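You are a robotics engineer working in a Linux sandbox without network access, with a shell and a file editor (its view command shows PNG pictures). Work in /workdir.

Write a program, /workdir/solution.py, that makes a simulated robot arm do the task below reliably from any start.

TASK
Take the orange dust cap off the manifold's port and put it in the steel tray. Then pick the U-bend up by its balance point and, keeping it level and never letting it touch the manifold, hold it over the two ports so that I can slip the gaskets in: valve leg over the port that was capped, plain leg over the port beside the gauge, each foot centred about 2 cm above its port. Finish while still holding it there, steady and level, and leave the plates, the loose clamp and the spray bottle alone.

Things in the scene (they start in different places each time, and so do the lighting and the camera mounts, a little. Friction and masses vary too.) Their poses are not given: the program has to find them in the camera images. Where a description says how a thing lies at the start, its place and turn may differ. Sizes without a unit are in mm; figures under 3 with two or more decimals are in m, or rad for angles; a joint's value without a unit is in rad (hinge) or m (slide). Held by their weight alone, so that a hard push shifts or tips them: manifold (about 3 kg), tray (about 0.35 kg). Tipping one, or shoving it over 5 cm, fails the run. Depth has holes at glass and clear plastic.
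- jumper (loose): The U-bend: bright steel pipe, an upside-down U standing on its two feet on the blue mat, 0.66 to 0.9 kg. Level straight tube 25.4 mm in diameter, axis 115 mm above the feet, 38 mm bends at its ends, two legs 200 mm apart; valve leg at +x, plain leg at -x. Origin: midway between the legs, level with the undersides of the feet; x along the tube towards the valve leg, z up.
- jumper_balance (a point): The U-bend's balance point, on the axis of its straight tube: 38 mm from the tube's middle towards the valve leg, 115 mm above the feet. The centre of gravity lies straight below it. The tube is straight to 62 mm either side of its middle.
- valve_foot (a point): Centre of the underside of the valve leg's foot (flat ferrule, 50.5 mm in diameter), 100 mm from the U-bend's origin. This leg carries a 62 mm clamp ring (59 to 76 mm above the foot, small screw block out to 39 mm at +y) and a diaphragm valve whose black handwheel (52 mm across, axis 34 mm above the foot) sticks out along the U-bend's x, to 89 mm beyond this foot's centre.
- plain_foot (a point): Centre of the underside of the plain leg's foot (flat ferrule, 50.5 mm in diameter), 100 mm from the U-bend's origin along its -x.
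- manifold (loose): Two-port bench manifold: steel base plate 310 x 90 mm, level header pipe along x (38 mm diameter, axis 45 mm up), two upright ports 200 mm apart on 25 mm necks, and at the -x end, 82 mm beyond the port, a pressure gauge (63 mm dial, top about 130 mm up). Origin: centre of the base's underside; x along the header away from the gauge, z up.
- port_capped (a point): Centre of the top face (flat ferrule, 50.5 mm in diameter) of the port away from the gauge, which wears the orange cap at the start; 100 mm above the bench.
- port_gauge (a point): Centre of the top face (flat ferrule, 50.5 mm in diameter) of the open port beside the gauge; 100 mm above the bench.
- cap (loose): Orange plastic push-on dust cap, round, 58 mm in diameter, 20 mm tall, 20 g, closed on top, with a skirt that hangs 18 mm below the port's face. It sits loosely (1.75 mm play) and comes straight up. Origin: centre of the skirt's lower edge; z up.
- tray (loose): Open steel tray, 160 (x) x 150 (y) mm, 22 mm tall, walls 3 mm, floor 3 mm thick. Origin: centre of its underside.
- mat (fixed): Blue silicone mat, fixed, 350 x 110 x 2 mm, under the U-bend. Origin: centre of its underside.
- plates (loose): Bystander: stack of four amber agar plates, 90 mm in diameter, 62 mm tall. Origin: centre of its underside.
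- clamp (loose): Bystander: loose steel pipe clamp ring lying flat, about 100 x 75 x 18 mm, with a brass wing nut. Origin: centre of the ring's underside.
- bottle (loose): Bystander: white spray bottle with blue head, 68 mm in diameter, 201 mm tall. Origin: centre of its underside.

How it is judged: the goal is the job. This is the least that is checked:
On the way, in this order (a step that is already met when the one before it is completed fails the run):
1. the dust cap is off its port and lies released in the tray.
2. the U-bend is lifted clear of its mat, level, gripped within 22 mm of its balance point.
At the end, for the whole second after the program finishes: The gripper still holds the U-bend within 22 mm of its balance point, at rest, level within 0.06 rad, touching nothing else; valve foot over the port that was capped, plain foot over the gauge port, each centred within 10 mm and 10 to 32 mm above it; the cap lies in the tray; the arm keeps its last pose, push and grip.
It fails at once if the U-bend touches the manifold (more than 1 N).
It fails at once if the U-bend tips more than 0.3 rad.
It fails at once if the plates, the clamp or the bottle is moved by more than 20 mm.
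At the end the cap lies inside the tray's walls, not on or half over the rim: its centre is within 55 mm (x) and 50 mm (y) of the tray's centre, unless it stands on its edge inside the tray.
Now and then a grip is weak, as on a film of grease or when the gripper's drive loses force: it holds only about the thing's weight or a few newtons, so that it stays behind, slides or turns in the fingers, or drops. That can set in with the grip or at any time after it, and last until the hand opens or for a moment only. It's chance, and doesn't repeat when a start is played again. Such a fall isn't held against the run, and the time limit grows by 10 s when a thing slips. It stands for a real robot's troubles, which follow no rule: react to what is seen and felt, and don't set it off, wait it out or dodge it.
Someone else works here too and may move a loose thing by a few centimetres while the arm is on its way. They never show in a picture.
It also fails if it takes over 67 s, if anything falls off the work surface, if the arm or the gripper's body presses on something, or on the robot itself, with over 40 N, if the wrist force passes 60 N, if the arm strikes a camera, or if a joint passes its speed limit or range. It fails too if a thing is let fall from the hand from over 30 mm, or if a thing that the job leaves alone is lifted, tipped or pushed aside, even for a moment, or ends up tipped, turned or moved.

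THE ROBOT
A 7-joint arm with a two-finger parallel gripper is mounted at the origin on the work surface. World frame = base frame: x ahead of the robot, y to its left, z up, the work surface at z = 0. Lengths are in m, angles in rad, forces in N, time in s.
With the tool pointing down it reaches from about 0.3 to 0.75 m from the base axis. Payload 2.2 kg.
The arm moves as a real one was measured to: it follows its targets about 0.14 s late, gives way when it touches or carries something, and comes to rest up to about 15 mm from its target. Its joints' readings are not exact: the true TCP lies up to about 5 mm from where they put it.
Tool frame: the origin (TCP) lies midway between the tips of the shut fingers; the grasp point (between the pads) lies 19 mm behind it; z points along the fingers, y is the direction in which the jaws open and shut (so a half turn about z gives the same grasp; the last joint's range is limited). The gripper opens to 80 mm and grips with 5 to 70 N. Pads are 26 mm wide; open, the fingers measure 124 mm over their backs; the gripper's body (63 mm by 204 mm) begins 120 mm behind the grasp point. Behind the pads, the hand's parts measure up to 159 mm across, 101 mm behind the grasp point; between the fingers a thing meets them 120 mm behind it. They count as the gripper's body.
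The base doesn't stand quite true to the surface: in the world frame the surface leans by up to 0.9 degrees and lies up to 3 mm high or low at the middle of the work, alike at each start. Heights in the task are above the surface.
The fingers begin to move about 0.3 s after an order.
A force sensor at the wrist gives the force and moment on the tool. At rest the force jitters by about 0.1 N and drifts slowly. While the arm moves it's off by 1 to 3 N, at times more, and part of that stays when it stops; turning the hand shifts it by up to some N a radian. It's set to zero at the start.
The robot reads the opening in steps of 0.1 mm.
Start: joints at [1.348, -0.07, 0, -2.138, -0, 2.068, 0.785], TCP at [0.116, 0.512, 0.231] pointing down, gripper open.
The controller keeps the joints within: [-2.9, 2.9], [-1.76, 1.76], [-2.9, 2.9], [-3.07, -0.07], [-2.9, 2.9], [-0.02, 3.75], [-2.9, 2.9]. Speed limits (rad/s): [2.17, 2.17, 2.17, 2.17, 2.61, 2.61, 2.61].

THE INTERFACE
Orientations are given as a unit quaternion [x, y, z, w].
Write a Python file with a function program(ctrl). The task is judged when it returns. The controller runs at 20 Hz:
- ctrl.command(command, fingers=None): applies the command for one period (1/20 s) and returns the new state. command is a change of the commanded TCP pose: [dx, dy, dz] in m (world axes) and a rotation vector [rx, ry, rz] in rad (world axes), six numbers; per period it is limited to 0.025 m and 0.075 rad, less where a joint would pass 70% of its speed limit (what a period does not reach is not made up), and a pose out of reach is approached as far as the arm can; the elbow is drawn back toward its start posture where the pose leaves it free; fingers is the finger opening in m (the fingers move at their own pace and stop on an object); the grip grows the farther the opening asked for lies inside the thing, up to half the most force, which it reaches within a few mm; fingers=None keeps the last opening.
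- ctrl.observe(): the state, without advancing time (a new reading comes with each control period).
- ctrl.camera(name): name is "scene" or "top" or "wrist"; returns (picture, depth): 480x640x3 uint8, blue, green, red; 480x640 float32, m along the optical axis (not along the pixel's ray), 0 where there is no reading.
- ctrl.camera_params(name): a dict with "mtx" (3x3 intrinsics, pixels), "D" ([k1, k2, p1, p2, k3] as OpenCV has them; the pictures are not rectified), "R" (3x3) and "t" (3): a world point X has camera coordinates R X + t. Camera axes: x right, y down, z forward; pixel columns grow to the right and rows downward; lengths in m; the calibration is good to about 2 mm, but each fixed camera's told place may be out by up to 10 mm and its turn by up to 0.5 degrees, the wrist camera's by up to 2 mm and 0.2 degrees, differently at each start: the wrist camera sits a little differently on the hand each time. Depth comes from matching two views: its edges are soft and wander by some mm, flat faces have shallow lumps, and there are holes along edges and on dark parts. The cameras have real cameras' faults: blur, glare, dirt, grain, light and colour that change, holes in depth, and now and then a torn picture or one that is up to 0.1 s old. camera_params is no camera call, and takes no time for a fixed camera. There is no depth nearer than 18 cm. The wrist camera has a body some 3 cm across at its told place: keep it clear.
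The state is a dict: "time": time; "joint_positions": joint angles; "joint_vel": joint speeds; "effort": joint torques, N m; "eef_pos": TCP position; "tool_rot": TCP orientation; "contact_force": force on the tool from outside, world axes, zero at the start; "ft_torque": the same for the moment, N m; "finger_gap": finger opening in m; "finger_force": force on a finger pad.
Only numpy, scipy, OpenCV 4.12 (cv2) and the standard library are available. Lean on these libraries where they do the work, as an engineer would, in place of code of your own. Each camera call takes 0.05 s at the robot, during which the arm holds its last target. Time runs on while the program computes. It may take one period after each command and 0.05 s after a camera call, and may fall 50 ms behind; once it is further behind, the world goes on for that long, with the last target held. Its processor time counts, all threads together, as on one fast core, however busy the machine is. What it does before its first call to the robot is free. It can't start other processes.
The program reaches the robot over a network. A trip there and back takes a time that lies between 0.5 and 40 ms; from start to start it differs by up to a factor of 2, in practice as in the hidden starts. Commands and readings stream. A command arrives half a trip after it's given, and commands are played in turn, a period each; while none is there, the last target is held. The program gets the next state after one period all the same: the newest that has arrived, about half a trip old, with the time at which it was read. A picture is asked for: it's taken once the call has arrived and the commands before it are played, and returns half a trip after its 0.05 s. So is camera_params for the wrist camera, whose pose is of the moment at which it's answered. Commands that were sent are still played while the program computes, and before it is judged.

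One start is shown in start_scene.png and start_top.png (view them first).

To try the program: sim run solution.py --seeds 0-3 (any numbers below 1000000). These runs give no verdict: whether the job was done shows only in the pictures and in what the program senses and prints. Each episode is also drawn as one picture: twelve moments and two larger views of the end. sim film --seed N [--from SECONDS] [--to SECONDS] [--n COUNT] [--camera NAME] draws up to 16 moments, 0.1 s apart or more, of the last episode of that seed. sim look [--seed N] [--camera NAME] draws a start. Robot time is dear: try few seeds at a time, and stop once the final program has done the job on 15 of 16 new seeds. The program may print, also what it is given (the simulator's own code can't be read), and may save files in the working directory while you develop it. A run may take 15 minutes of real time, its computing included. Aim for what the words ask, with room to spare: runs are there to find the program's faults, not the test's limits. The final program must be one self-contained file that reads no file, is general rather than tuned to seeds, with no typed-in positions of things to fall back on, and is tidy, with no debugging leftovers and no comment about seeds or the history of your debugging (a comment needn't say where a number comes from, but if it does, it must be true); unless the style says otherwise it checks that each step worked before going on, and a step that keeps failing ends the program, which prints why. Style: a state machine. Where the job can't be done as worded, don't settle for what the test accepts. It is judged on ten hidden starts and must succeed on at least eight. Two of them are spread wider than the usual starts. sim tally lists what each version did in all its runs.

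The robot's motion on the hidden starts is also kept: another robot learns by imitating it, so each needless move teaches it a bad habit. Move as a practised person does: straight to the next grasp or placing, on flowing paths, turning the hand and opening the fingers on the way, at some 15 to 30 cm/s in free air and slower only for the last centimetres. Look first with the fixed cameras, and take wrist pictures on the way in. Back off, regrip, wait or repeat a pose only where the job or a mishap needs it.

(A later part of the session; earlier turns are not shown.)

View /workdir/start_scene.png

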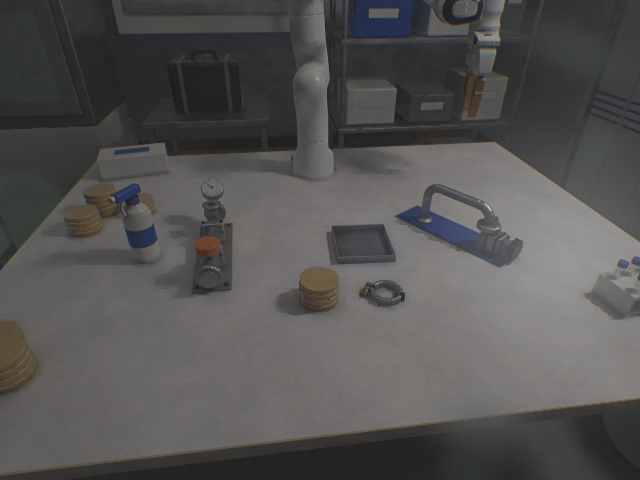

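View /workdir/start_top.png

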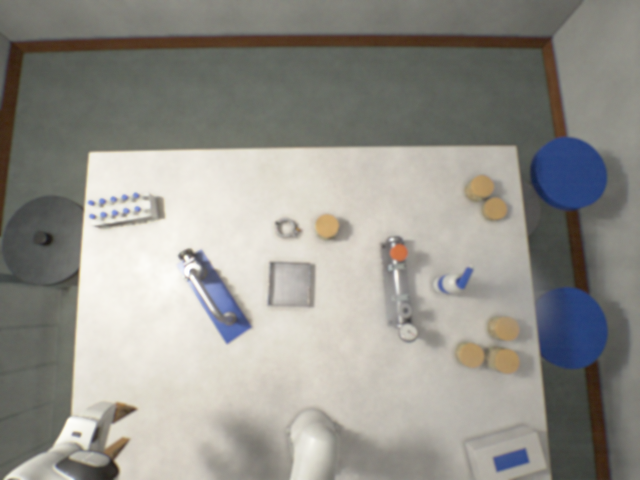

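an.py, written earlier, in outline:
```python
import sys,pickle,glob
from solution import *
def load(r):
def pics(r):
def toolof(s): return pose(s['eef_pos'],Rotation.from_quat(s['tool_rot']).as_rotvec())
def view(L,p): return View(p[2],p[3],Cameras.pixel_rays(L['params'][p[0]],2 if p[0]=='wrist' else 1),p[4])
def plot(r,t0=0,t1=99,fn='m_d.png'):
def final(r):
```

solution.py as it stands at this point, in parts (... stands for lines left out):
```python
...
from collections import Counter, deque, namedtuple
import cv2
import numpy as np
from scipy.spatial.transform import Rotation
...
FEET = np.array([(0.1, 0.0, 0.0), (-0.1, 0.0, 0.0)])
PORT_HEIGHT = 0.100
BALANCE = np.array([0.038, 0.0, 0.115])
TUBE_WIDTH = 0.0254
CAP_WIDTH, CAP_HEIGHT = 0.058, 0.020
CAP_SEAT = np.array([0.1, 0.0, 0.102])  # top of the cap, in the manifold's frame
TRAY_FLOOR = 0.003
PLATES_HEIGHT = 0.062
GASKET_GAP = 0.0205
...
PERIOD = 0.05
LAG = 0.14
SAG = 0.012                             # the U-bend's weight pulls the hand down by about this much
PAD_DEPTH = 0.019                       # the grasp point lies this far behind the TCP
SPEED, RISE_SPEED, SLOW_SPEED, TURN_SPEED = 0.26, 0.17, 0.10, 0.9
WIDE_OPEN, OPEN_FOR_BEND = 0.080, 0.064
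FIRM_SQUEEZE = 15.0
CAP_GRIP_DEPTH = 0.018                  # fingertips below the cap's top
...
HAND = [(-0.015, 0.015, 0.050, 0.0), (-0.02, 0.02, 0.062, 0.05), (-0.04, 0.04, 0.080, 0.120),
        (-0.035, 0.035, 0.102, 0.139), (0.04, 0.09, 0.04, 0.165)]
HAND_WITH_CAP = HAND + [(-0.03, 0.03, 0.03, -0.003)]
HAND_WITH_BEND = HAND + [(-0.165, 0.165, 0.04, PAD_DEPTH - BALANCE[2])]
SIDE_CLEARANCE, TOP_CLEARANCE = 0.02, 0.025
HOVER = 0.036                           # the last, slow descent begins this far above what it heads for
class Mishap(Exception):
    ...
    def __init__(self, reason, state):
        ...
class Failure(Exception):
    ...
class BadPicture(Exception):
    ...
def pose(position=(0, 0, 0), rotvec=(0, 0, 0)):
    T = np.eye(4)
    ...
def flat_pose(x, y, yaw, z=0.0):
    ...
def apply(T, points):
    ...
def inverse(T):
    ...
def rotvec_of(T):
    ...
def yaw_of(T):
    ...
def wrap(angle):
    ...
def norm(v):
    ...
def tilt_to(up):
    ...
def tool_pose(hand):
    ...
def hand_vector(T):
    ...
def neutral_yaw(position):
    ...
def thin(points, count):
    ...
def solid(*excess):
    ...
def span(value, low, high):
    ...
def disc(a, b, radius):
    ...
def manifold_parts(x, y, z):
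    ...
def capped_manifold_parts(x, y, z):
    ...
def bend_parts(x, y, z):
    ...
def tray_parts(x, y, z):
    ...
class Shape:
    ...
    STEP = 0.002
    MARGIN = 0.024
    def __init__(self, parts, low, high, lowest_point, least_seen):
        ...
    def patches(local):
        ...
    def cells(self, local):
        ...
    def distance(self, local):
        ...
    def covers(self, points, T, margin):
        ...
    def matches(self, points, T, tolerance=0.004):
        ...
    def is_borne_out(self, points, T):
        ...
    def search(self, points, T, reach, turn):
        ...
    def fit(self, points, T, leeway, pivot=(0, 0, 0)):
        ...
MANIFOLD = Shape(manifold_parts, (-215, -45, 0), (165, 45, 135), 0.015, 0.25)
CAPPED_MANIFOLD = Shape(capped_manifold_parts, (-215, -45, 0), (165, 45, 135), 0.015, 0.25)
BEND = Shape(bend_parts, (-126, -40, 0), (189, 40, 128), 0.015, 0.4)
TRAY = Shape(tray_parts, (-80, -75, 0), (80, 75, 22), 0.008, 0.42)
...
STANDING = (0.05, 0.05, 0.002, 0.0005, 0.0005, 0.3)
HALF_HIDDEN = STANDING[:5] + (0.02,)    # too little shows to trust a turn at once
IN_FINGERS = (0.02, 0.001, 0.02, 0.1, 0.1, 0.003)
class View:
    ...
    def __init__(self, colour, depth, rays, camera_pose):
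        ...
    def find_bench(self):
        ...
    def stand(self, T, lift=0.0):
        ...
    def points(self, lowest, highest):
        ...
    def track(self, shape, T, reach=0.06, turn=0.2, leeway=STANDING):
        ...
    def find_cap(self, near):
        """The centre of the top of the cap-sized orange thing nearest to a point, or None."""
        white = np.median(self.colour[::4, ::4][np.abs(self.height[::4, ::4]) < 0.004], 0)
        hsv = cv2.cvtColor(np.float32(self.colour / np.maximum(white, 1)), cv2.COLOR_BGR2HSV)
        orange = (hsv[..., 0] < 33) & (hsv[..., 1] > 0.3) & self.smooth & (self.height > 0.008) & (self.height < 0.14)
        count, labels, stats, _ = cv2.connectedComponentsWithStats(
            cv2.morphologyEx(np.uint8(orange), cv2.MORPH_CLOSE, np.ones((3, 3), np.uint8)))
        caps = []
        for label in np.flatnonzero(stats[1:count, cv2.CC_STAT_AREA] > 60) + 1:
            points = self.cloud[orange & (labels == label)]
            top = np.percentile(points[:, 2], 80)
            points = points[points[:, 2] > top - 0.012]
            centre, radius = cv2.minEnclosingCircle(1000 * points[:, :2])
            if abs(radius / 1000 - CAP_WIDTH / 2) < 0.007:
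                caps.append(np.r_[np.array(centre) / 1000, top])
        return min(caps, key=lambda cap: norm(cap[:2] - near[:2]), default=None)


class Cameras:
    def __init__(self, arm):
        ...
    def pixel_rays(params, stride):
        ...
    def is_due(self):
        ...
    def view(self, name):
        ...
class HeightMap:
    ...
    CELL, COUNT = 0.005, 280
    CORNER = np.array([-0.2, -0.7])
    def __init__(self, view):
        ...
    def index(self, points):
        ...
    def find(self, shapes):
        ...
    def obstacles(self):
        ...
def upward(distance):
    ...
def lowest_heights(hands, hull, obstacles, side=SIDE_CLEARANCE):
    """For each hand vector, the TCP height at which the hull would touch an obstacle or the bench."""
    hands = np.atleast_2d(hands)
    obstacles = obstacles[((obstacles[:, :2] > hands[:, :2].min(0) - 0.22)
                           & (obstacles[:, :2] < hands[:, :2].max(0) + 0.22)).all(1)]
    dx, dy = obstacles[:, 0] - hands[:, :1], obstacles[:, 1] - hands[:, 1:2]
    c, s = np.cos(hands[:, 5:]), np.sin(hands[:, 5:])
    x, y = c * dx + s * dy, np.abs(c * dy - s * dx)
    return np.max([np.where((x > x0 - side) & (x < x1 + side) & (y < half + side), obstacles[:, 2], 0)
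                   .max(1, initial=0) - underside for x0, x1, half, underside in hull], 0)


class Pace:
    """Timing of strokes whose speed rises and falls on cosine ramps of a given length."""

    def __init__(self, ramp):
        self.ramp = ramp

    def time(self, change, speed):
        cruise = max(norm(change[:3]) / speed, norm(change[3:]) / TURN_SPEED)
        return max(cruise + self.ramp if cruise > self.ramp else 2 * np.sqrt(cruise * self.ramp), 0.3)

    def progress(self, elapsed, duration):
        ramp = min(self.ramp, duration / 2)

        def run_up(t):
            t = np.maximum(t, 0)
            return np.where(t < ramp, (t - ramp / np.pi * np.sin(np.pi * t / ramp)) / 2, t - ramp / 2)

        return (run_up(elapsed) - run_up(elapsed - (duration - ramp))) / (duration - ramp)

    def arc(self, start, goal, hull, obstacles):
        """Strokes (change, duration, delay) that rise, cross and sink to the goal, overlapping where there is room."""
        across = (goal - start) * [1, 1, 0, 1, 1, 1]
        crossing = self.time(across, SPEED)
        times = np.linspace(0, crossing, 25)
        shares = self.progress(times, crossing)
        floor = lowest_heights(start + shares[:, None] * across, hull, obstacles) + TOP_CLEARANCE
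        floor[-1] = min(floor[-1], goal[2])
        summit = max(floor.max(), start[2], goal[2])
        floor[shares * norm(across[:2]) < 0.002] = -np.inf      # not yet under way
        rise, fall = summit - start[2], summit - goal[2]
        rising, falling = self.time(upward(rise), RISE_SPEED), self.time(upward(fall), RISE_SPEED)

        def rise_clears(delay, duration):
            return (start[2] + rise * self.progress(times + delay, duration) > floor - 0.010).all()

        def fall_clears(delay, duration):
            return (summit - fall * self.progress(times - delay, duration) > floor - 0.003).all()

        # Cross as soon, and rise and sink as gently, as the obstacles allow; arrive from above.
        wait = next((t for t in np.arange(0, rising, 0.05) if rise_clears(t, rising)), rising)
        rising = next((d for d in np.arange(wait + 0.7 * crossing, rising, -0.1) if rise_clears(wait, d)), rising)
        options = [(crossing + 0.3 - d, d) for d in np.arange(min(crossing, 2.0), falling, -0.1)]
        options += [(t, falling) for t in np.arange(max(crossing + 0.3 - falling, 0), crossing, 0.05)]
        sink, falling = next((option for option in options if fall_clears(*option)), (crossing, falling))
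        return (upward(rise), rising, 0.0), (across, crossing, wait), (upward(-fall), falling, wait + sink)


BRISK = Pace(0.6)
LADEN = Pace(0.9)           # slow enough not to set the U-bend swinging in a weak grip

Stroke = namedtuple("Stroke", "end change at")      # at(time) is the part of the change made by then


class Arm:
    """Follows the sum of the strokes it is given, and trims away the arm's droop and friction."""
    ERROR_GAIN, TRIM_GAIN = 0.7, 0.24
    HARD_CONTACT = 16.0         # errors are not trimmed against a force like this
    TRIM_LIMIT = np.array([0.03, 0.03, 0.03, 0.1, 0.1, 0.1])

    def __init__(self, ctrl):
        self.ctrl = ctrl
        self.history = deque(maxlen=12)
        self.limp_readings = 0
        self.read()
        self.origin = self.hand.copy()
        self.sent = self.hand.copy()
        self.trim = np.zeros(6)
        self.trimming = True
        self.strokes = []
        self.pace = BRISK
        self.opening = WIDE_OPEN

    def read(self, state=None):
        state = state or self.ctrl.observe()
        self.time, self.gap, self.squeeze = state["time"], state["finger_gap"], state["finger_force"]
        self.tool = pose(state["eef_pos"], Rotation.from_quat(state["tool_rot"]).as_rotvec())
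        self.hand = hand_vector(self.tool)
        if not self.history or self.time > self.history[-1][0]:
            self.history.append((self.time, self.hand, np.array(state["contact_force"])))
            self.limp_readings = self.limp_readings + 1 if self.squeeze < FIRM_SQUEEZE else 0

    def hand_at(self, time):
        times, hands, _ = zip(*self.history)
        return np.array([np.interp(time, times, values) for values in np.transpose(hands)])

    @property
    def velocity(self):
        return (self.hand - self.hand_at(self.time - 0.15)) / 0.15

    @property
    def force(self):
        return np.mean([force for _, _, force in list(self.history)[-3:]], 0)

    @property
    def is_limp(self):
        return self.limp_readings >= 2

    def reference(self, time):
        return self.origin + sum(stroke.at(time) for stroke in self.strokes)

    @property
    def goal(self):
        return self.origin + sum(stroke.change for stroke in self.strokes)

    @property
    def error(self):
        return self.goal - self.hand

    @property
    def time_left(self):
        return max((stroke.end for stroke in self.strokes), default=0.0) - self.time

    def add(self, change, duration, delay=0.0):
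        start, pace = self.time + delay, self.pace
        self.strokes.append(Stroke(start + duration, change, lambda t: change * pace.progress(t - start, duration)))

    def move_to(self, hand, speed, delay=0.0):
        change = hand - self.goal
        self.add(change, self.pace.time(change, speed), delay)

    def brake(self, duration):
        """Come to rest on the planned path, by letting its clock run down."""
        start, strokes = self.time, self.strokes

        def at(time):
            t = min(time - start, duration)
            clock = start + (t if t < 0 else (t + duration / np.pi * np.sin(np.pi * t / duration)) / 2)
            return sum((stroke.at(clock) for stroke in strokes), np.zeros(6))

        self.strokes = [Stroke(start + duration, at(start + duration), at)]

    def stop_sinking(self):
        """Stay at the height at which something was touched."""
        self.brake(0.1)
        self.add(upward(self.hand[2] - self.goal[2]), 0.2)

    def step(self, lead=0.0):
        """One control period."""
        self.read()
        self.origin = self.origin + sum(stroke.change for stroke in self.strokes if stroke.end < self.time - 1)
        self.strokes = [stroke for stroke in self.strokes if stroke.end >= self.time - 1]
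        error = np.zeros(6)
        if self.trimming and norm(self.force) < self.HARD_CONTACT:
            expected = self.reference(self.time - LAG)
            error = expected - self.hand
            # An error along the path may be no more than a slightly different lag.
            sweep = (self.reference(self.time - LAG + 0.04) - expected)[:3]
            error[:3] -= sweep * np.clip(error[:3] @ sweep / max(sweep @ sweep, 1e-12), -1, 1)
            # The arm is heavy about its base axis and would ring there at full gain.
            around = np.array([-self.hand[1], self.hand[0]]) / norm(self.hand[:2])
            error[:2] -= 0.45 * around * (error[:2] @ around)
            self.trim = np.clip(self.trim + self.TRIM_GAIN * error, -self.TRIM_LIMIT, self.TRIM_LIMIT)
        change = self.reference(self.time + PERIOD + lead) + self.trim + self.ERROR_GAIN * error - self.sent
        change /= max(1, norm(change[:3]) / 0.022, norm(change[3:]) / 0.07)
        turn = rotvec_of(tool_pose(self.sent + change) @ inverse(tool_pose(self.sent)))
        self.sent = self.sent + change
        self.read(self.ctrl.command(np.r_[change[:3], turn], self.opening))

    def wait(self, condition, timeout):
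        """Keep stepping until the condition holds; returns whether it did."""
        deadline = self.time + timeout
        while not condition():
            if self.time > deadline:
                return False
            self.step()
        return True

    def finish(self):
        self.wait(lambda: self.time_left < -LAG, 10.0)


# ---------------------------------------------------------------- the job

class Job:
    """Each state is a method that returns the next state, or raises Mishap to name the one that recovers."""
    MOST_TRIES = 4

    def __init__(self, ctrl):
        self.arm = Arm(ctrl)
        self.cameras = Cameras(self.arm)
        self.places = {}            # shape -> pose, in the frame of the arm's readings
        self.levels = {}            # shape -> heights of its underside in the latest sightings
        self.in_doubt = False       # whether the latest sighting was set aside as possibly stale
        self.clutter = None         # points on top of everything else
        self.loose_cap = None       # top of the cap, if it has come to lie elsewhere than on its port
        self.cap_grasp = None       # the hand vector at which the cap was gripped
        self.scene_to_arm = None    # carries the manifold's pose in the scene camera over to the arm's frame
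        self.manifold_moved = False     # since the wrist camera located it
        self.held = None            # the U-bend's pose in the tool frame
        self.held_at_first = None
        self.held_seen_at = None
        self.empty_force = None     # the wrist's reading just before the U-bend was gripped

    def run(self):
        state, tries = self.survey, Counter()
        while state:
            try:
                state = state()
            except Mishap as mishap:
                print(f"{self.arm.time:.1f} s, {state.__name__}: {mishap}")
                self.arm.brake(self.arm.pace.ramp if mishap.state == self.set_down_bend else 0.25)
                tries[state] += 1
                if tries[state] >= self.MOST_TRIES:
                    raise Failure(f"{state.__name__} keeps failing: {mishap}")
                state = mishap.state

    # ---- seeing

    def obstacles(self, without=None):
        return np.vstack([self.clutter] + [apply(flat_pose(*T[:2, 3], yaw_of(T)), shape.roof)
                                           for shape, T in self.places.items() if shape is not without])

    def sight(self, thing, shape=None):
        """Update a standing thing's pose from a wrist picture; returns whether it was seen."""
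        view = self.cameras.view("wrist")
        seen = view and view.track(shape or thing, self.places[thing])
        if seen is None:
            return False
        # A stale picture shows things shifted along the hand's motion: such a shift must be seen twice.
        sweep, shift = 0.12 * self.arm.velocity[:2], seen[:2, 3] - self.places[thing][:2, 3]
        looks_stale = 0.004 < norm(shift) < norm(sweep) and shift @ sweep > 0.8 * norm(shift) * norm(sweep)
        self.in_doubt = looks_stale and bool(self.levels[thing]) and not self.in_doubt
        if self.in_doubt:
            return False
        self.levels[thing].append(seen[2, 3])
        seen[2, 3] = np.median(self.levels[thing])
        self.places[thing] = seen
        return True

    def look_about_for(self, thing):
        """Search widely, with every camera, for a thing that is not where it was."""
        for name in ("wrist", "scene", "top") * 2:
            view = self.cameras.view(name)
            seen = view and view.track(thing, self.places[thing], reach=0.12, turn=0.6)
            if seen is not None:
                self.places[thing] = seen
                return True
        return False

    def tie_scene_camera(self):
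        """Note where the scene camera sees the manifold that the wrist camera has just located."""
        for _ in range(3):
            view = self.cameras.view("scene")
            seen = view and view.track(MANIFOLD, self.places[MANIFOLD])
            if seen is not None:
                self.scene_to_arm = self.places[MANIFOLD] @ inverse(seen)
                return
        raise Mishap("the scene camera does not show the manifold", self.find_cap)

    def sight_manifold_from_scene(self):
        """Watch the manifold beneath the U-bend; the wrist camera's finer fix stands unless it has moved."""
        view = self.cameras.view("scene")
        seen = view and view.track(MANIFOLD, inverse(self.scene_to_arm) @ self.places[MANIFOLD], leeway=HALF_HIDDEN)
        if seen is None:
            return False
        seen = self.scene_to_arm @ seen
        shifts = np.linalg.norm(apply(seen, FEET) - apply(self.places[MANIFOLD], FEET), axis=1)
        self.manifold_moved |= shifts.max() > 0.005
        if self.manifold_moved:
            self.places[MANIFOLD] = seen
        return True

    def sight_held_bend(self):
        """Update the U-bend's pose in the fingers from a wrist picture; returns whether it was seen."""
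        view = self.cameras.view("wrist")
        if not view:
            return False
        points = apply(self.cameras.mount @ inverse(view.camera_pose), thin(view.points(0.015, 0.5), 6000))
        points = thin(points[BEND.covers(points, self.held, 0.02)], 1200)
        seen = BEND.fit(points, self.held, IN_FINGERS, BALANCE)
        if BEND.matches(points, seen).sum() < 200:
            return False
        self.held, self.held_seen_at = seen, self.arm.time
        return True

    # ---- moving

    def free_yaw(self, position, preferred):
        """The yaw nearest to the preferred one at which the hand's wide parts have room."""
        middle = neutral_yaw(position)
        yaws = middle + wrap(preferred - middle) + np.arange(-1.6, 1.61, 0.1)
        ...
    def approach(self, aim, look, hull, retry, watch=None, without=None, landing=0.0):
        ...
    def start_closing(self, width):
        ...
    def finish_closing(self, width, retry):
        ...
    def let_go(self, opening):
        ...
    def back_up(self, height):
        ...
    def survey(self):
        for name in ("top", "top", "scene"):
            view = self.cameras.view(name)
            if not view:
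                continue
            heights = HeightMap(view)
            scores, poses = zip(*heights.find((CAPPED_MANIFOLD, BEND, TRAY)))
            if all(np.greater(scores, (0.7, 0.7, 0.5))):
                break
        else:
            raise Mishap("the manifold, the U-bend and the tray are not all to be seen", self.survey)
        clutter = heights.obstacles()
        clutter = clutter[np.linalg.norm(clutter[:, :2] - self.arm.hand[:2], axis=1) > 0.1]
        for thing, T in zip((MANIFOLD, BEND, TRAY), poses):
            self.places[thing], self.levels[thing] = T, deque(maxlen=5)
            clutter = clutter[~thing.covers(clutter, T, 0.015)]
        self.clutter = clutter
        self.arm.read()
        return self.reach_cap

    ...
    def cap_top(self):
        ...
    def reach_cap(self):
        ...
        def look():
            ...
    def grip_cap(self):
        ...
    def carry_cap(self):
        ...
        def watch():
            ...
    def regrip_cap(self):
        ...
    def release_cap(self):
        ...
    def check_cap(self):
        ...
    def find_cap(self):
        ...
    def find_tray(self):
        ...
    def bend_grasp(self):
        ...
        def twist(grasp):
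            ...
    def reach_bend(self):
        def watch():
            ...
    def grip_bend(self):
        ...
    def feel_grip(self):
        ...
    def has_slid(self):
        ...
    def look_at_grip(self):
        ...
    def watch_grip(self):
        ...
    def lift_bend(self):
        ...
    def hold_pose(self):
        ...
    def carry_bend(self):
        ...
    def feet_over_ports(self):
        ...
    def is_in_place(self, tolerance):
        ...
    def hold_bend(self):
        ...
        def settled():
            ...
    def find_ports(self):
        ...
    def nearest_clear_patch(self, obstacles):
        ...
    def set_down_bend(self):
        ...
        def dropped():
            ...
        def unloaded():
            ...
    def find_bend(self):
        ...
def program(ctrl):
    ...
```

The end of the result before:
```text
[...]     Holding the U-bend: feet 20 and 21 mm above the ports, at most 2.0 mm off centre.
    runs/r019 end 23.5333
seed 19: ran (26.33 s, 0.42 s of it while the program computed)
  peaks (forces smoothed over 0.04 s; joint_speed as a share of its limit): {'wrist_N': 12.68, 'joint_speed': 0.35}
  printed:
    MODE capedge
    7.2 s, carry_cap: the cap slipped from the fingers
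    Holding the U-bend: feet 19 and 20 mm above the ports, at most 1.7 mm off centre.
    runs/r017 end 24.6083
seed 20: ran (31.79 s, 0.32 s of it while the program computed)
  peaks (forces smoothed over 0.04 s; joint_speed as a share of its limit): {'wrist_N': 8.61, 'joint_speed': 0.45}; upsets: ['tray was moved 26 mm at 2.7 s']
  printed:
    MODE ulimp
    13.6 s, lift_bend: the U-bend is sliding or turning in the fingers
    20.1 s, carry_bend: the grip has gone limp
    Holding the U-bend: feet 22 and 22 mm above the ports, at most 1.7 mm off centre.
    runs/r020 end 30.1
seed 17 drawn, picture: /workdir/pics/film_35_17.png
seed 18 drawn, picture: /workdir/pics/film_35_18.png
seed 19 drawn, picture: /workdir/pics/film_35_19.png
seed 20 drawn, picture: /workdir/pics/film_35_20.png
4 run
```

```bash
cd /workdir; python3 an.py final 17 20; for r in 19 20; do sed -n '/reach_bend/,$p' runs/r0$r/ev.txt | grep -v sceneM| sed -n 4,48p; echo; done; sed -n '/carry_cap/,/release/p' runs/r017/ev.txt; sed -n '/set_down/,/grip_bend/p' runs/r018/ev.txt;  python3 an.py plot 20 11 26
```

View /workdir/m_d.png

View /workdir/pics/film_35_19.png

```text
r17 own [ 0.4  1.8 19.3  0.4  0.1 20. ] tilt 0.015 scene [-1.6  2.2 19.2 -1.6  2.4 18.5] tilt 0.010 wristz [19.7 20.2] drift 0.2
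r18 own [ 1.   0.2 19.7  1.   0.1 20.5] tilt 0.012 scene [ 1.8  3.6 19.8  1.8  2.4 21.5] tilt 0.040 wristz [18.6 20. ] drift 0.2
r19 own [ 0.8  1.7 20.   0.8  1.3 20.6] tilt 0.012 scene [ 1.   2.4 20.9  1.   3.2 19.8] tilt 0.017 wristz [20.3 20.9] drift 0.2
r20 own [-1.3  0.3 21.5 -1.3  1.  22.4] tilt 0.016 scene [-1.9  0.1 20.  -1.9 -1.9 19.9] tilt 0.015 wristz [20.2 21. ] drift 0.1
12.74 sight U True  469.1  228.4   -5.1 r[-0.012  0.008 -0.135] hand [485. 160. 152.] v [ 74. 242. 177.]
13.05 sight U True  469.5  226.9   -5.0 r[-0.015  0.006 -0.14 ] hand [508. 222. 162.] v [ 74. 153. -36.]
13.36 sight U True  469.7  226.9   -4.9 r[-0.016  0.006 -0.135] hand [511. 227. 136.] v [ -3.  -7. -62.]
13.67 sight U True  469.6  227.0   -4.6 r[-0.017  0.008 -0.136] hand [506. 223. 113.] v [-21. -18. -90.]
13.87 == grip_bend
14.72 held True   -0.7   -0.4   20.7 r[ 0.006  0.    -0.001] gap 21.0 sq 35.0 F [ 0.4  0.1 -2. ]
14.72 == lift_bend
15.44 held True   -3.4    0.3   28.4 r[ 0.008  0.056 -0.001] gap 18.2 sq 22.5 F [-0.3 -0.9 -1.5]
15.44 == set_down_bend
15.49 == find_bend
16.56 sight U True  469.5  224.5   -4.4 r[-0.015  0.006 -0.146] hand [509. 224. 161.] v [-1.  1. -0.]
16.56 == reach_bend
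16.77 sight U True  469.7  224.3   -4.3 r[-0.015  0.006 -0.146] hand [509. 223. 161.] v [ 1. -3.  0.]
17.09 sight U True  469.5  224.4   -4.3 r[-0.015  0.006 -0.145] hand [510. 221. 161.] v [ 3. -4.  3.]
17.41 sight U True  469.7  224.5   -4.3 r[-0.015  0.005 -0.143] hand [506. 220. 152.] v [-19.  -4. -52.]
17.73 sight U True  469.8  224.5   -4.4 r[-0.017  0.007 -0.144] hand [506. 220. 117.] v [  12.    7. -128.]
17.93 == grip_bend
18.94 held True    1.0   -0.9   19.3 r[-0.    -0.002  0.   ] gap 21.0 sq 35.0 F [ 0.  -0.1  0.6]
18.94 == lift_bend
19.76 held True    0.8   -0.9   19.0 r[-0.001  0.008  0.   ] gap 21.0 sq 35.0 F [ 0.5 -0.6 -8. ]
19.76 == carry_bend
20.32 held True    1.1   -0.8   19.1 r[0.002 0.004 0.   ] gap 21.0 sq 35.0 F [ 0.3  0.7 -7.5]
20.94 held True    1.1   -0.9   19.1 r[0.001 0.    0.   ] gap 21.0 sq 35.0 F [ 0.2 -0.3 -7.1]
21.51 held True    0.9   -1.0   19.1 r[0.    0.003 0.   ] gap 21.0 sq 35.0 F [ 0.  -0.5 -6.6]
22.23 held True    1.0   -1.0   19.1 r[0.    0.002 0.   ] gap 21.0 sq 35.0 F [ 0.5 -1.3 -7. ]
22.96 held True    0.8   -0.9   19.1 r[-0.001  0.006  0.   ] gap 21.0 sq 35.0 F [ 0.2 -0.2 -7.4]
22.96 == hold_bend
23.53 held True    1.0   -0.9   19.0 r[-0.003  0.007  0.   ] gap 21.0 sq 35.0 F [ 0.2  0.  -7.4]

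11.02 sight U True  563.1  171.5   -4.1 r[-0.011  0.01   0.139] hand [544. 116. 160.] v [188. 211.  78.]
11.32 sight U True  561.8  168.5   -4.0 r[-0.013  0.01   0.139] hand [590. 164. 159.] v [134. 139. -21.]
11.63 sight U True  562.4  168.2   -4.0 r[-0.014  0.01   0.137] hand [604. 180. 137.] v [ 10.   6. -86.]
11.94 sight U True  562.5  168.6   -3.7 r[-0.014  0.01   0.138] hand [603. 174. 110.] v [-17. -19. -97.]
12.14 == grip_bend
13.01 held True   -0.5    0.5   21.6 r[ 0.008 -0.004 -0.001] gap 22.5 sq 35.0 F [ 0.4  0.4 -1.5]
13.01 == lift_bend
13.62 held True   -4.1    0.4   29.2 r[ 0.025  0.018 -0.001] gap 21.0 sq 35.0 F [ 0.7  0.2 -5.9]
13.62 == set_down_bend
13.77 == find_bend
14.82 sight U True  562.5  167.7   -3.4 r[-0.014  0.009  0.132] hand [601. 175. 157.] v [-0.  1. -0.]
14.82 == reach_bend
15.04 sight U True  562.4  167.6   -3.4 r[-0.014  0.01   0.133] hand [601. 175. 157.] v [ 0. -1. -0.]
15.36 sight U True  562.2  167.7   -3.4 r[-0.014  0.009  0.133] hand [602. 174. 161.] v [ 1. -2. 18.]
15.67 sight U True  562.1  167.6   -3.4 r[-0.014  0.009  0.131] hand [599. 174. 155.] v [-16.  -2. -44.]
15.97 sight U True  562.4  167.8   -3.4 r[-0.014  0.01   0.134] hand [600. 174. 116.] v [   7.    1. -138.]
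16.18 == grip_bend
17.19 held True    0.5   -0.4   18.7 r[-0.002 -0.001 -0.001] gap 21.0 sq 35.0 F [0.2 0.8 0.5]
17.19 == lift_bend
18.00 held True    0.7   -0.4   18.7 r[-0.001  0.007 -0.001] gap 21.0 sq 35.0 F [ 0.9 -0.4 -8.3]
18.00 == carry_bend
18.61 held True    0.6   -0.3   18.7 r[ 0.001 -0.    -0.001] gap 21.0 sq 35.0 F [ 0.7  1.2 -7.2]
19.22 held True    0.4   -0.3   18.6 r[-0.004  0.004 -0.001] gap 21.0 sq 35.0 F [ 0.8 -0.9 -7.2]
19.83 held True    0.6   -0.4   18.6 r[-0.001  0.004 -0.001] gap 21.0 sq 35.0 F [ 0.5 -0.4 -7.4]
20.09 == set_down_bend
20.65 held True    0.7   -0.4   18.3 r[-0.009 -0.007 -0.001] gap 23.9 sq 4.9 F [ 1.1 -1.4 -8.1]
23.20 == find_bend
24.17 sight U True  434.2 -212.2   -3.3 r[-0.007  0.01   0.012] hand [ 473. -210.   94.] v [-3.  2. -1.]
24.17 == reach_bend
24.38 sight U True  434.3 -212.1   -3.2 r[-0.006  0.011  0.012] hand [ 472. -210.   94.] v [-3.  1. -1.]
24.84 sight U True  434.0 -212.3   -2.1 r[-0.006  0.01   0.012] hand [ 475. -209.  126.] v [ 16.   4. 131.]
25.15 sight U True  433.9 -212.1   -2.1 r[-0.006  0.01   0.011] hand [ 473. -209.  141.] v [-10.  -3.   3.]
25.47 sight U True  433.8 -212.4   -2.1 r[-0.007  0.011  0.012] hand [ 472. -211.  112.] v [   2.  -15. -124.]
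25.57 == grip_bend
26.57 held True   -0.6    0.2   19.8 r[ 0.005 -0.002 -0.   ] gap 21.0 sq 35.0 F [0.6 0.3 0.9]
26.57 == lift_bend
27.28 held True   -0.4    0.0   16.1 r[-0.004 -0.    -0.   ] gap 21.0 sq 35.0 F [ 0.5 -0.7 -7.8]
27.28 == carry_bend
27.90 held True   -0.3   -0.2   16.1 r[-0.003 -0.002 -0.   ] gap 21.0 sq 35.0 F [ 0.7  0.5 -7.2]
28.63 held True   -0.3   -0.3   16.1 r[-0.003 -0.007 -0.   ] gap 21.0 sq 35.0 F [ 0.9 -1.1 -6. ]
29.37 held True   -0.5   -0.4   16.1 r[-0.002  0.002 -0.   ] gap 21.0 sq 35.0 F [ 0.7  0.1 -6.7]
29.47 == hold_bend
30.10 held True   -0.5   -0.5   16.1 r[-0.001 -0.001 -0.   ] gap 21.0 sq 35.0 F [ 0.5 -0.2 -7. ]

 5.51 == carry_cap
 6.67 sight T False  534.6  114.7    0.0 r[0.    0.    0.157] hand [ 630. -115.  123.] v [-90. 230. -44.]
 6.98 sight T True  520.2  104.4   -7.6 r[-0.011  0.007  0.172] hand [594. -31. 115.] v [-121.  264.  -29.]
 7.18 == find_cap
 9.17 == reach_cap
11.72 == grip_cap
12.32 == carry_cap
13.19 sight T False  520.1  101.2   -7.9 r[-0.012  0.007  0.17 ] hand [562. -12.  60.] v [ -7.  64. 142.]
13.51 sight T False  520.1  101.2   -7.9 r[-0.012  0.007  0.17 ] hand [540.  25.  54.] v [-75. 135. -55.]
13.82 sight T True  520.6  102.2   -7.3 r[-0.011  0.007  0.169] hand [534.  67.  59.] v [-17. 142.  47.]
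14.12 sight T True  520.7  101.6   -7.0 r[-0.013  0.006  0.167] hand [518.  97.  58.] v [-53.  75. -30.]
14.44 sight T True  520.5  101.7   -7.3 r[-0.013  0.006  0.169] hand [518. 101.  48.] v [ 13.   4. -44.]
14.75 sight T True  520.8  102.0   -7.0 r[-0.009  0.009  0.169] hand [517. 100.  13.] v [  -6.   -5. -128.]
14.90 == release_cap
17.20 == set_down_bend
17.77 held True   -0.4   -0.6   20.0 r[0.003 0.002 0.002] gap 23.9 sq 4.9 F [ 0.1  0.2 -7.7]
21.12 == find_bend
22.07 sight U True  462.9   73.6   -5.0 r[-0.013  0.004 -0.081] hand [501.  71.  89.] v [-6.  1. -2.]
22.07 == reach_bend
22.28 sight U True  462.5   73.6   -4.9 r[-0.013  0.005 -0.081] hand [500.  71.  89.] v [-5. -1. -1.]
22.75 sight U True  462.8   73.5   -4.9 r[-0.013  0.003 -0.082] hand [503.  72. 120.] v [ 14.   0. 109.]
23.07 sight U True  461.9   73.3   -4.9 r[-0.013  0.004 -0.081] hand [501.  70. 132.] v [-8. -5.  3.]
23.38 sight U True  462.9   74.3   -4.9 r[-0.011  0.002 -0.082] hand [499.  71. 108.] v [   2.    6. -117.]
23.48 == grip_bend
```

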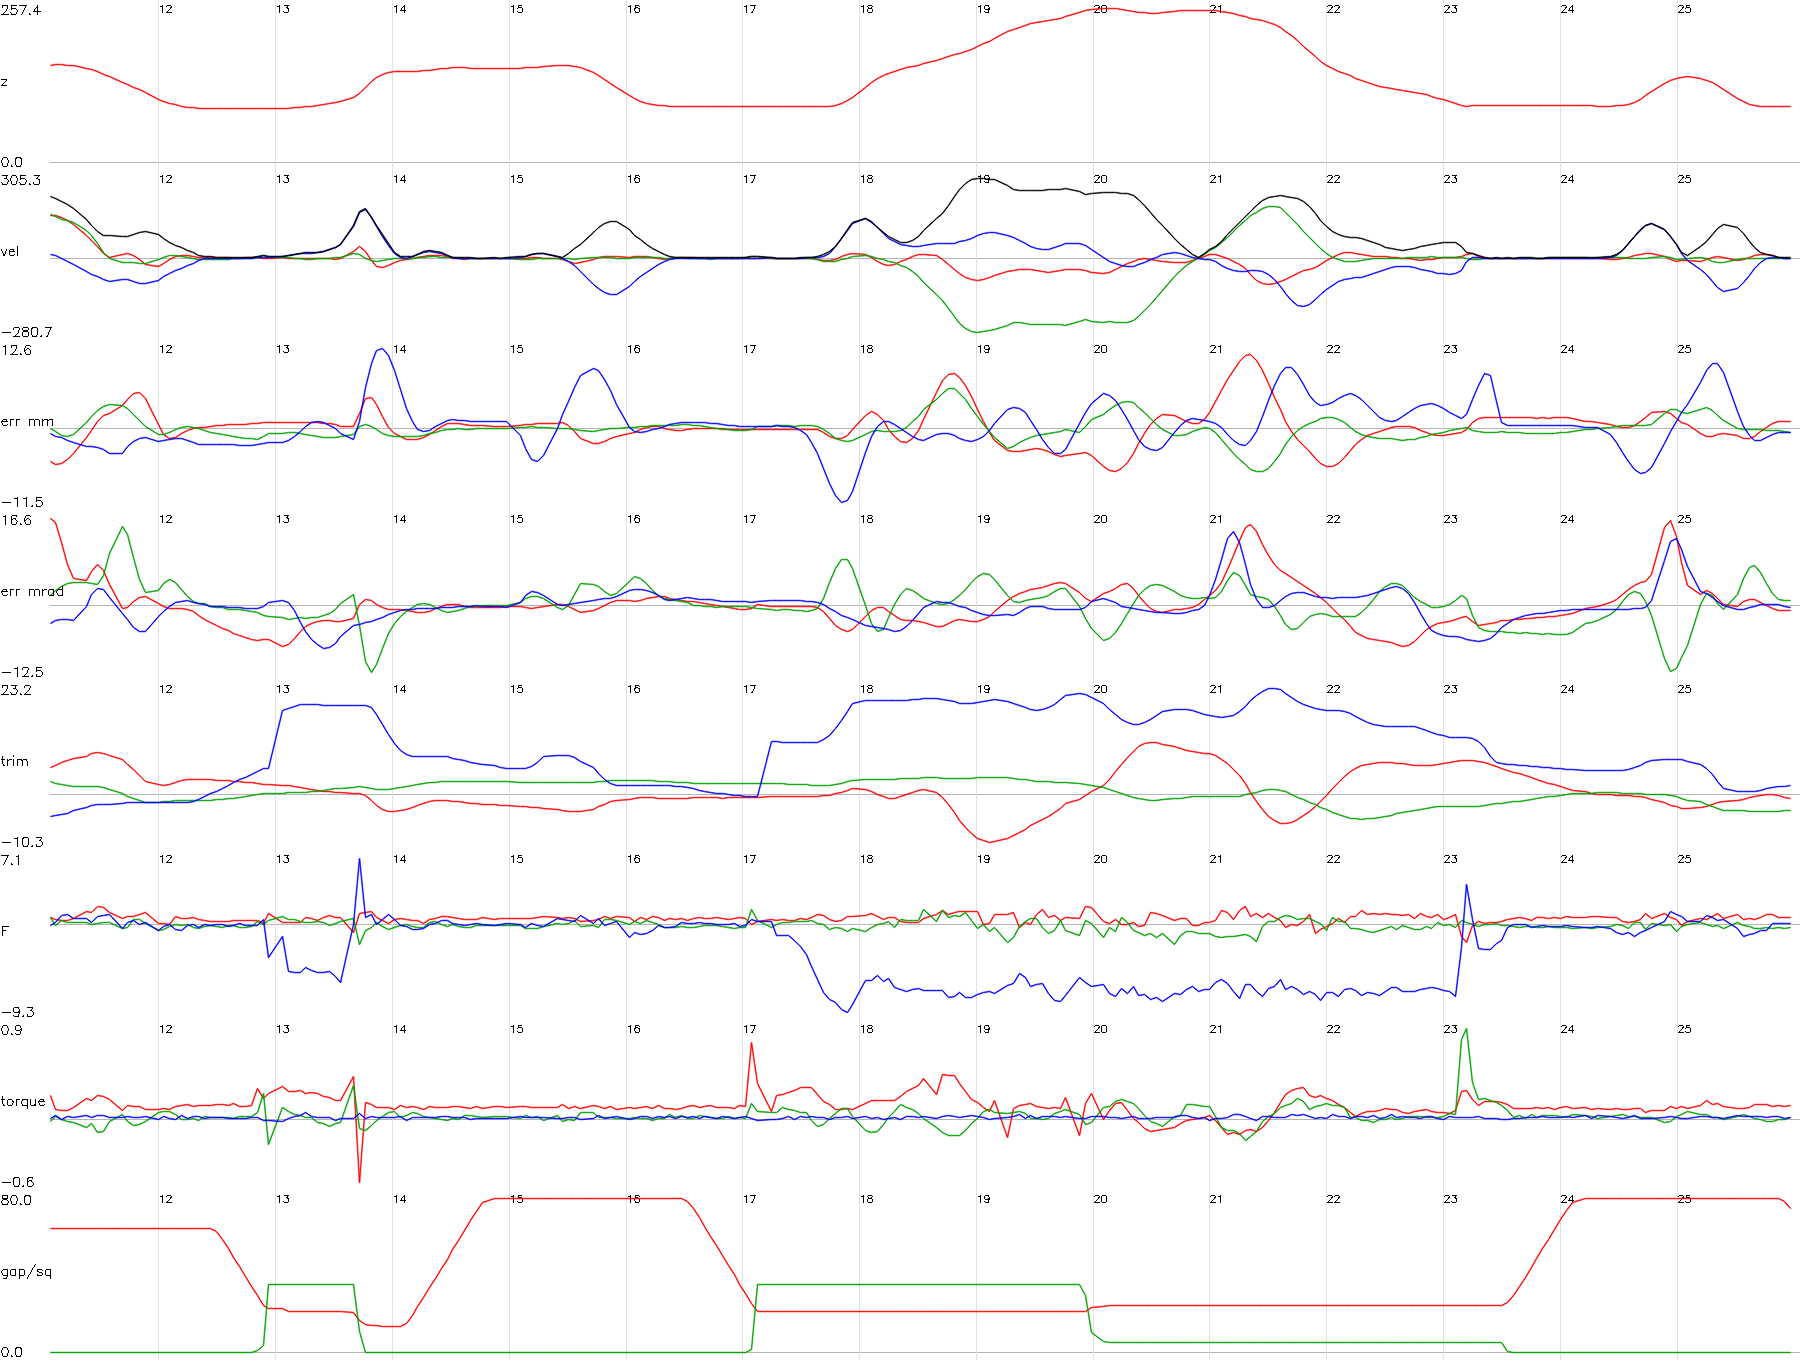

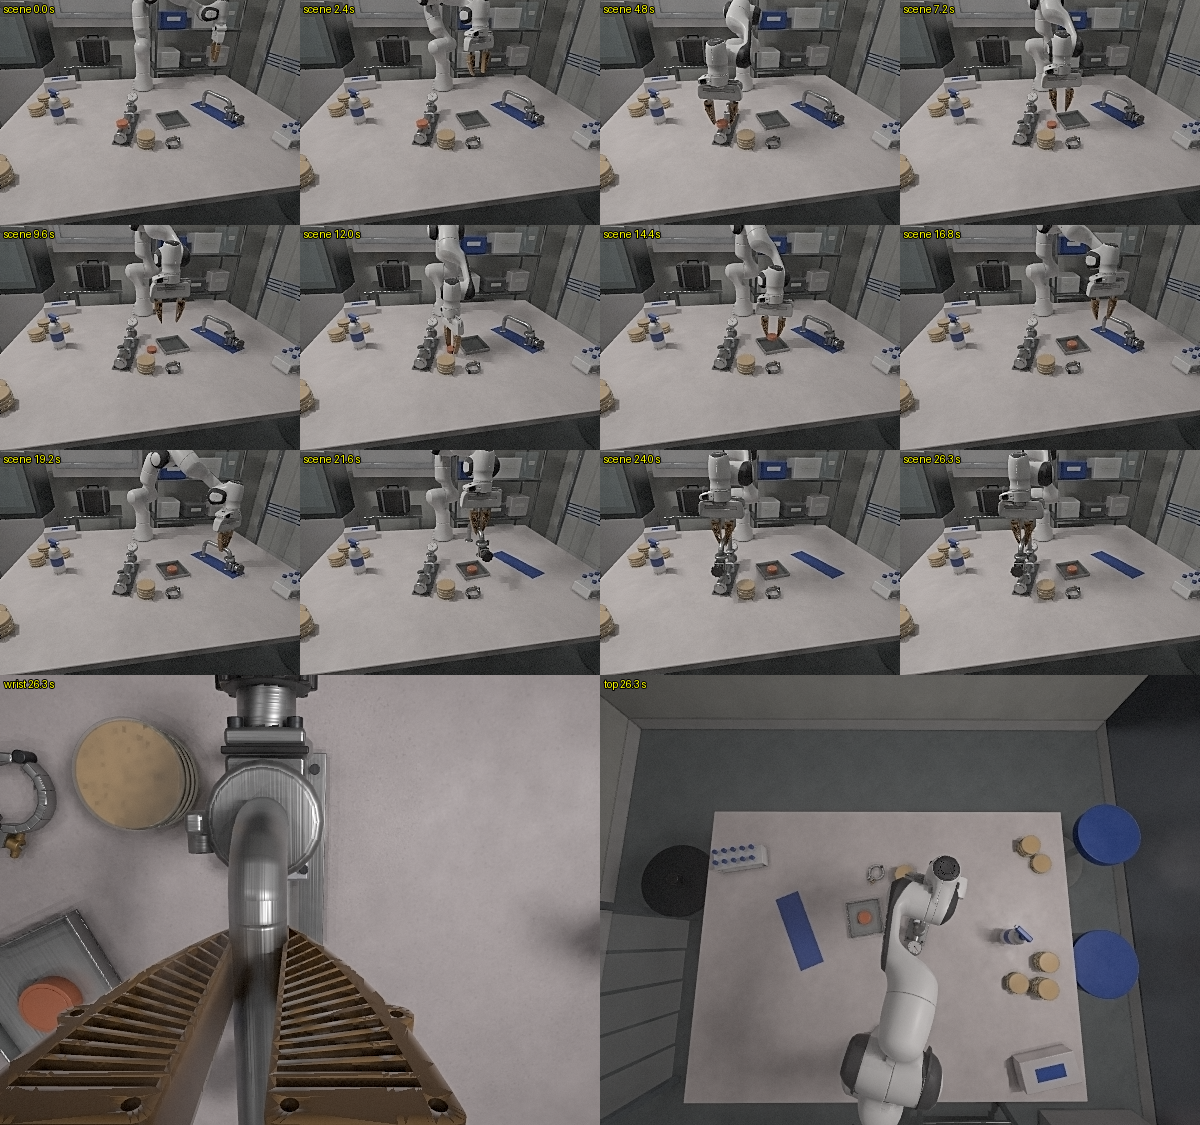

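```bash
cd /workdir; python3 - <<'E'
s=open('solution.py').read()
def rep(a,b):
    global s
    assert s.count(a)==1,(s.count(a),a); s=s.replace(a,b)
def between(a,b,new):
    global s
    i=s.index(a);j=s.index(b,i);s=s[:i]+new+s[j:]
between("        points = thin(points[BEND.covers(points, self.held","    # ---- moving",'''        points = thin(points[BEND.covers(points, self.held, 0.02)], 1200)
        for slide in (0.0, 0.012, 0.024):
            seen = BEND.fit(points, pose((0, 0, slide)) @ self.held, IN_FINGERS, BALANCE)
            if BEND.matches(points, seen).sum() > max(200, 0.85 * BEND.covers(points, seen, 0.004).sum()):
                self.held, self.held_seen_at = seen, self.arm.time
                return True
        return False

''')
rep("""            seen = view and view.track(thing, self.places[thing], reach=0.12, turn=0.6)
""","""            if not view:
                continue
            seen = view.track(thing, self.places[thing], reach=0.12, turn=0.6)
            if seen is None and name != "wrist":
                seen = view.track(thing, HeightMap(view).find([thing])[0][1])
""")
rep("""                self.places[thing] = seen
                return True
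        return False""","""                self.places[thing] = seen
                self.arm.read()
                return True
        self.arm.read()
        return False""")
rep("self.smooth & (self.height > 0.008) & (self.height < 0.14)","self.smooth & (np.abs(self.height - 0.06) < 0.07)")
between("            points = self.cloud[orange","        return min(caps","""            blob = orange & (labels == label)
            points, heights = self.cloud[blob], self.height[blob]
            top = np.percentile(heights, 80)
            (x, y), radius = cv2.minEnclosingCircle(1000 * points[heights > top - 0.012, :2])
            if abs(radius / 1000 - CAP_WIDTH / 2) < 0.007:
                bench = np.median(points[:, 2] - heights)
                caps.append(np.array([x / 1000, y / 1000, bench + max(top, CAP_HEIGHT)]))   # it may lie upside down
""")
open('solution.py','w').write(s)
E
cat > t10.py <<'E'
from an import *
import time
np.set_printoptions(precision=2,suppress=True,linewidth=200)
L=load(17);F=[(l[0]['time'],l[0]['contact_force'],l[0]['eef_pos']*1e3) for l in L['log']];print(*[f for f in F if f[1][2]>3 or norm(f[1][:2])>4],sep='\n')
print(*[e for e in load(19)['ev'] if 'sight T' in e],sep='\n')
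sh=[]
for r in range(21):
    L=load(r);P=pics(r);v=view(L,P[0]);H=HeightMap(v);S=(CAPPED_MANIFOLD,BEND,TRAY);f=H.find(S);o=[]
    for s,(sc,T) in zip(S,f):
        g=H.grid.copy();pl=np.c_[H.places.reshape(-1,2),np.zeros(280*280)];H.grid.reshape(-1)[s.covers(pl,T,.015)]=0
        o+=[sc,H.find([s])[0][0]];H.grid=g
    tt={}
    for e in L['ev']:
        if '==' in e: tt[e.split()[-1]]=float(e.split()[0])
    c=[view(L,p).find_cap(L['places']['T'][:3,3]) for p in P[-3:]]+[v.find_cap(f[0][1][:3,3])]
    print(r,np.array(o),[None if x is None else (x*1e3).round().tolist() for x in c])
    for p in P:
        if p[0]=='wrist' and p[4] is not None and p[1]['time']>tt['carry_bend']:
            v=view(L,p);pts=apply(L['mount']@inverse(v.camera_pose),thin(v.points(.015,.5),6000));pts=thin(pts[BEND.covers(pts,L['held'],.02)],1200)
            T=BEND.fit(pts,L['held'],IN_FINGERS,BALANCE);sh.append((BEND.matches(pts,T).sum(),BEND.matches(pts,T).sum()/BEND.covers(pts,T,.004).sum()))
print(np.percentile(sh,[0,5,50],axis=0))
for r,t in ((19,15.44),(20,13.62)):
    L=load(r);p=min(pics(r),key=lambda p:abs(p[1]['time']-t));v=view(L,p);pts=apply(L['mount']@inverse(v.camera_pose),thin(v.points(.015,.5),6000));pts=thin(pts[BEND.covers(pts,L['held'],.02)],1200)
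    for sl in (0,.012,.024):
        T=BEND.fit(pts,pose((0,0,sl))@L['held'],IN_FINGERS,BALANCE);print(r,sl,apply(T,BALANCE)*1e3,BEND.matches(pts,T).sum(),BEND.matches(pts,T).sum()/BEND.covers(pts,T,.004).sum())
E
python3 t10.py
```

```text
(14.9, array([-2.29, -0.65,  4.73]), array([517.53, 100.29,   2.38]))
(15.15, array([-2.29, -0.64,  9.33]), array([521.27, 101.62,   2.31]))
 9.11 sight T False  437.5   77.5    0.0 r[0. 0. 0.] hand [ 554. -122.  122.] v [-150.  260.   -2.]
 9.43 sight T True  456.9   87.2   -6.5 r[-0.01   0.009  0.038] hand [507. -49. 103.] v [-148.  235.  -95.]
 9.73 sight T True  458.0   86.0   -5.7 r[-0.008  0.009  0.045] hand [470.  23.  87.] v [-108.  245.  -29.]
10.04 sight T True  458.2   85.0   -4.9 r[-0.006  0.008  0.05 ] hand [449.  78.  71.] v [-46. 134. -65.]
10.35 sight T True  458.5   84.9   -4.9 r[-0.005  0.008  0.055] hand [453.  83.  42.] v [  27.   -1. -110.]
10.66 sight T True  458.3   85.0   -4.8 r[-0.001  0.016  0.056] hand [458.  84.  11.] v [  4.   3. -86.]
0 [0.96 0.64 0.94 0.76 0.73 0.31] [[495.0, -22.0, 34.0], [501.0, -23.0, 23.0], None, [613.0, -370.0, 105.0]]
1 [0.89 0.64 0.91 0.75 0.79 0.32] [[642.0, 36.0, 15.0], [655.0, 32.0, 27.0], None, [590.0, -232.0, 107.0]]
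2 [0.9  0.62 0.95 0.78 0.81 0.31] [[606.0, -51.0, 31.0], [601.0, -48.0, 14.0], None, [609.0, -367.0, 95.0]]
3 [0.94 0.63 0.94 0.76 0.71 0.32] [[559.0, -84.0, 17.0], [547.0, -66.0, 15.0], [546.0, -82.0, 21.0], [566.0, -308.0, 94.0]]
4 [0.91 0.66 0.93 0.75 0.75 0.3 ] [None, [475.0, -62.0, 26.0], None, [602.0, -369.0, 110.0]]
5 [0.96 0.65 0.97 0.77 0.72 0.33] [[460.0, 5.0, 14.0], None, [437.0, 6.0, 21.0], [621.0, -142.0, 107.0]]
6 [0.88 0.63 0.91 0.73 0.76 0.32] [[473.0, -42.0, 25.0], None, None, [665.0, -206.0, 103.0]]
7 [0.96 0.64 0.95 0.77 0.78 0.32] [[460.0, 63.0, 24.0], [453.0, 71.0, 14.0], None, [565.0, -352.0, 99.0]]
8 [0.97 0.63 0.93 0.77 0.76 0.31] [[561.0, -87.0, 26.0], [561.0, -92.0, 23.0], [553.0, -87.0, 18.0], [512.0, -323.0, 103.0]]
9 [0.94 0.65 0.97 0.76 0.76 0.32] [[629.0, -20.0, 19.0], [625.0, -11.0, 22.0], None, [501.0, -419.0, 105.0]]
10 [0.9  0.6  0.9  0.74 0.78 0.36] [[475.0, 44.0, 21.0], [466.0, 35.0, 23.0], None, [660.0, -242.0, 102.0]]
11 [0.95 0.63 0.91 0.76 0.78 0.34] [[497.0, 70.0, 10.0], [487.0, 77.0, 20.0], None, [518.0, -334.0, 101.0]]
12 [0.96 0.65 0.96 0.76 0.76 0.32] [[569.0, 66.0, 19.0], [585.0, 67.0, 18.0], None, [537.0, -341.0, 103.0]]
13 [0.96 0.65 0.97 0.77 0.76 0.35] [None, [584.0, -58.0, 19.0], None, [580.0, -364.0, 106.0]]
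14 [0.93 0.66 0.95 0.77 0.78 0.31] [[486.0, -31.0, 15.0], [488.0, -31.0, 27.0], None, [528.0, -384.0, 108.0]]
15 [0.9  0.62 0.96 0.74 0.74 0.33] [[592.0, -31.0, 21.0], [588.0, -25.0, 25.0], None, [537.0, -333.0, 108.0]]
16 [0.91 0.6  0.9  0.76 0.7  0.3 ] [[572.0, 14.0, 12.0], [561.0, 2.0, 23.0], [560.0, 6.0, 21.0], [680.0, -194.0, 106.0]]
17 [0.93 0.62 0.93 0.75 0.81 0.32] [[523.0, 101.0, 26.0], [535.0, 114.0, 12.0], [524.0, 102.0, 18.0], [669.0, -175.0, 95.0]]
18 [0.86 0.65 0.96 0.72 0.74 0.32] [[611.0, -109.0, 18.0], [598.0, -103.0, 15.0], [601.0, -111.0, 21.0], [554.0, -278.0, 94.0]]
19 [0.9  0.66 0.95 0.75 0.78 0.3 ] [[475.0, 97.0, 13.0], [467.0, 95.0, 18.0], [462.0, 90.0, 21.0], [625.0, -234.0, 98.0]]
20 [0.94 0.64 0.96 0.76 0.77 0.3 ] [[417.0, -34.0, 15.0], [410.0, -39.0, 31.0], None, [572.0, -353.0, 115.0]]
[[ 770.      0.95]
 [1165.      0.97]
 [1174.      0.98]]
19 0 [ -3.01  -0.14 -28.35] 862 0.7286559594251902
19 0.012 [-0.55  0.89 -6.65] 1164 0.9839391377852916
19 0.024 [-0.55  0.87 -6.65] 1164 0.9839391377852916
20 0 [ -0.09   0.5  -10.35] 1182 0.985
20 0.012 [ -0.09   0.49 -10.34] 1182 0.985
20 0.024 [ -0.04   0.47 -10.34] 1183 0.9858333333333333
```

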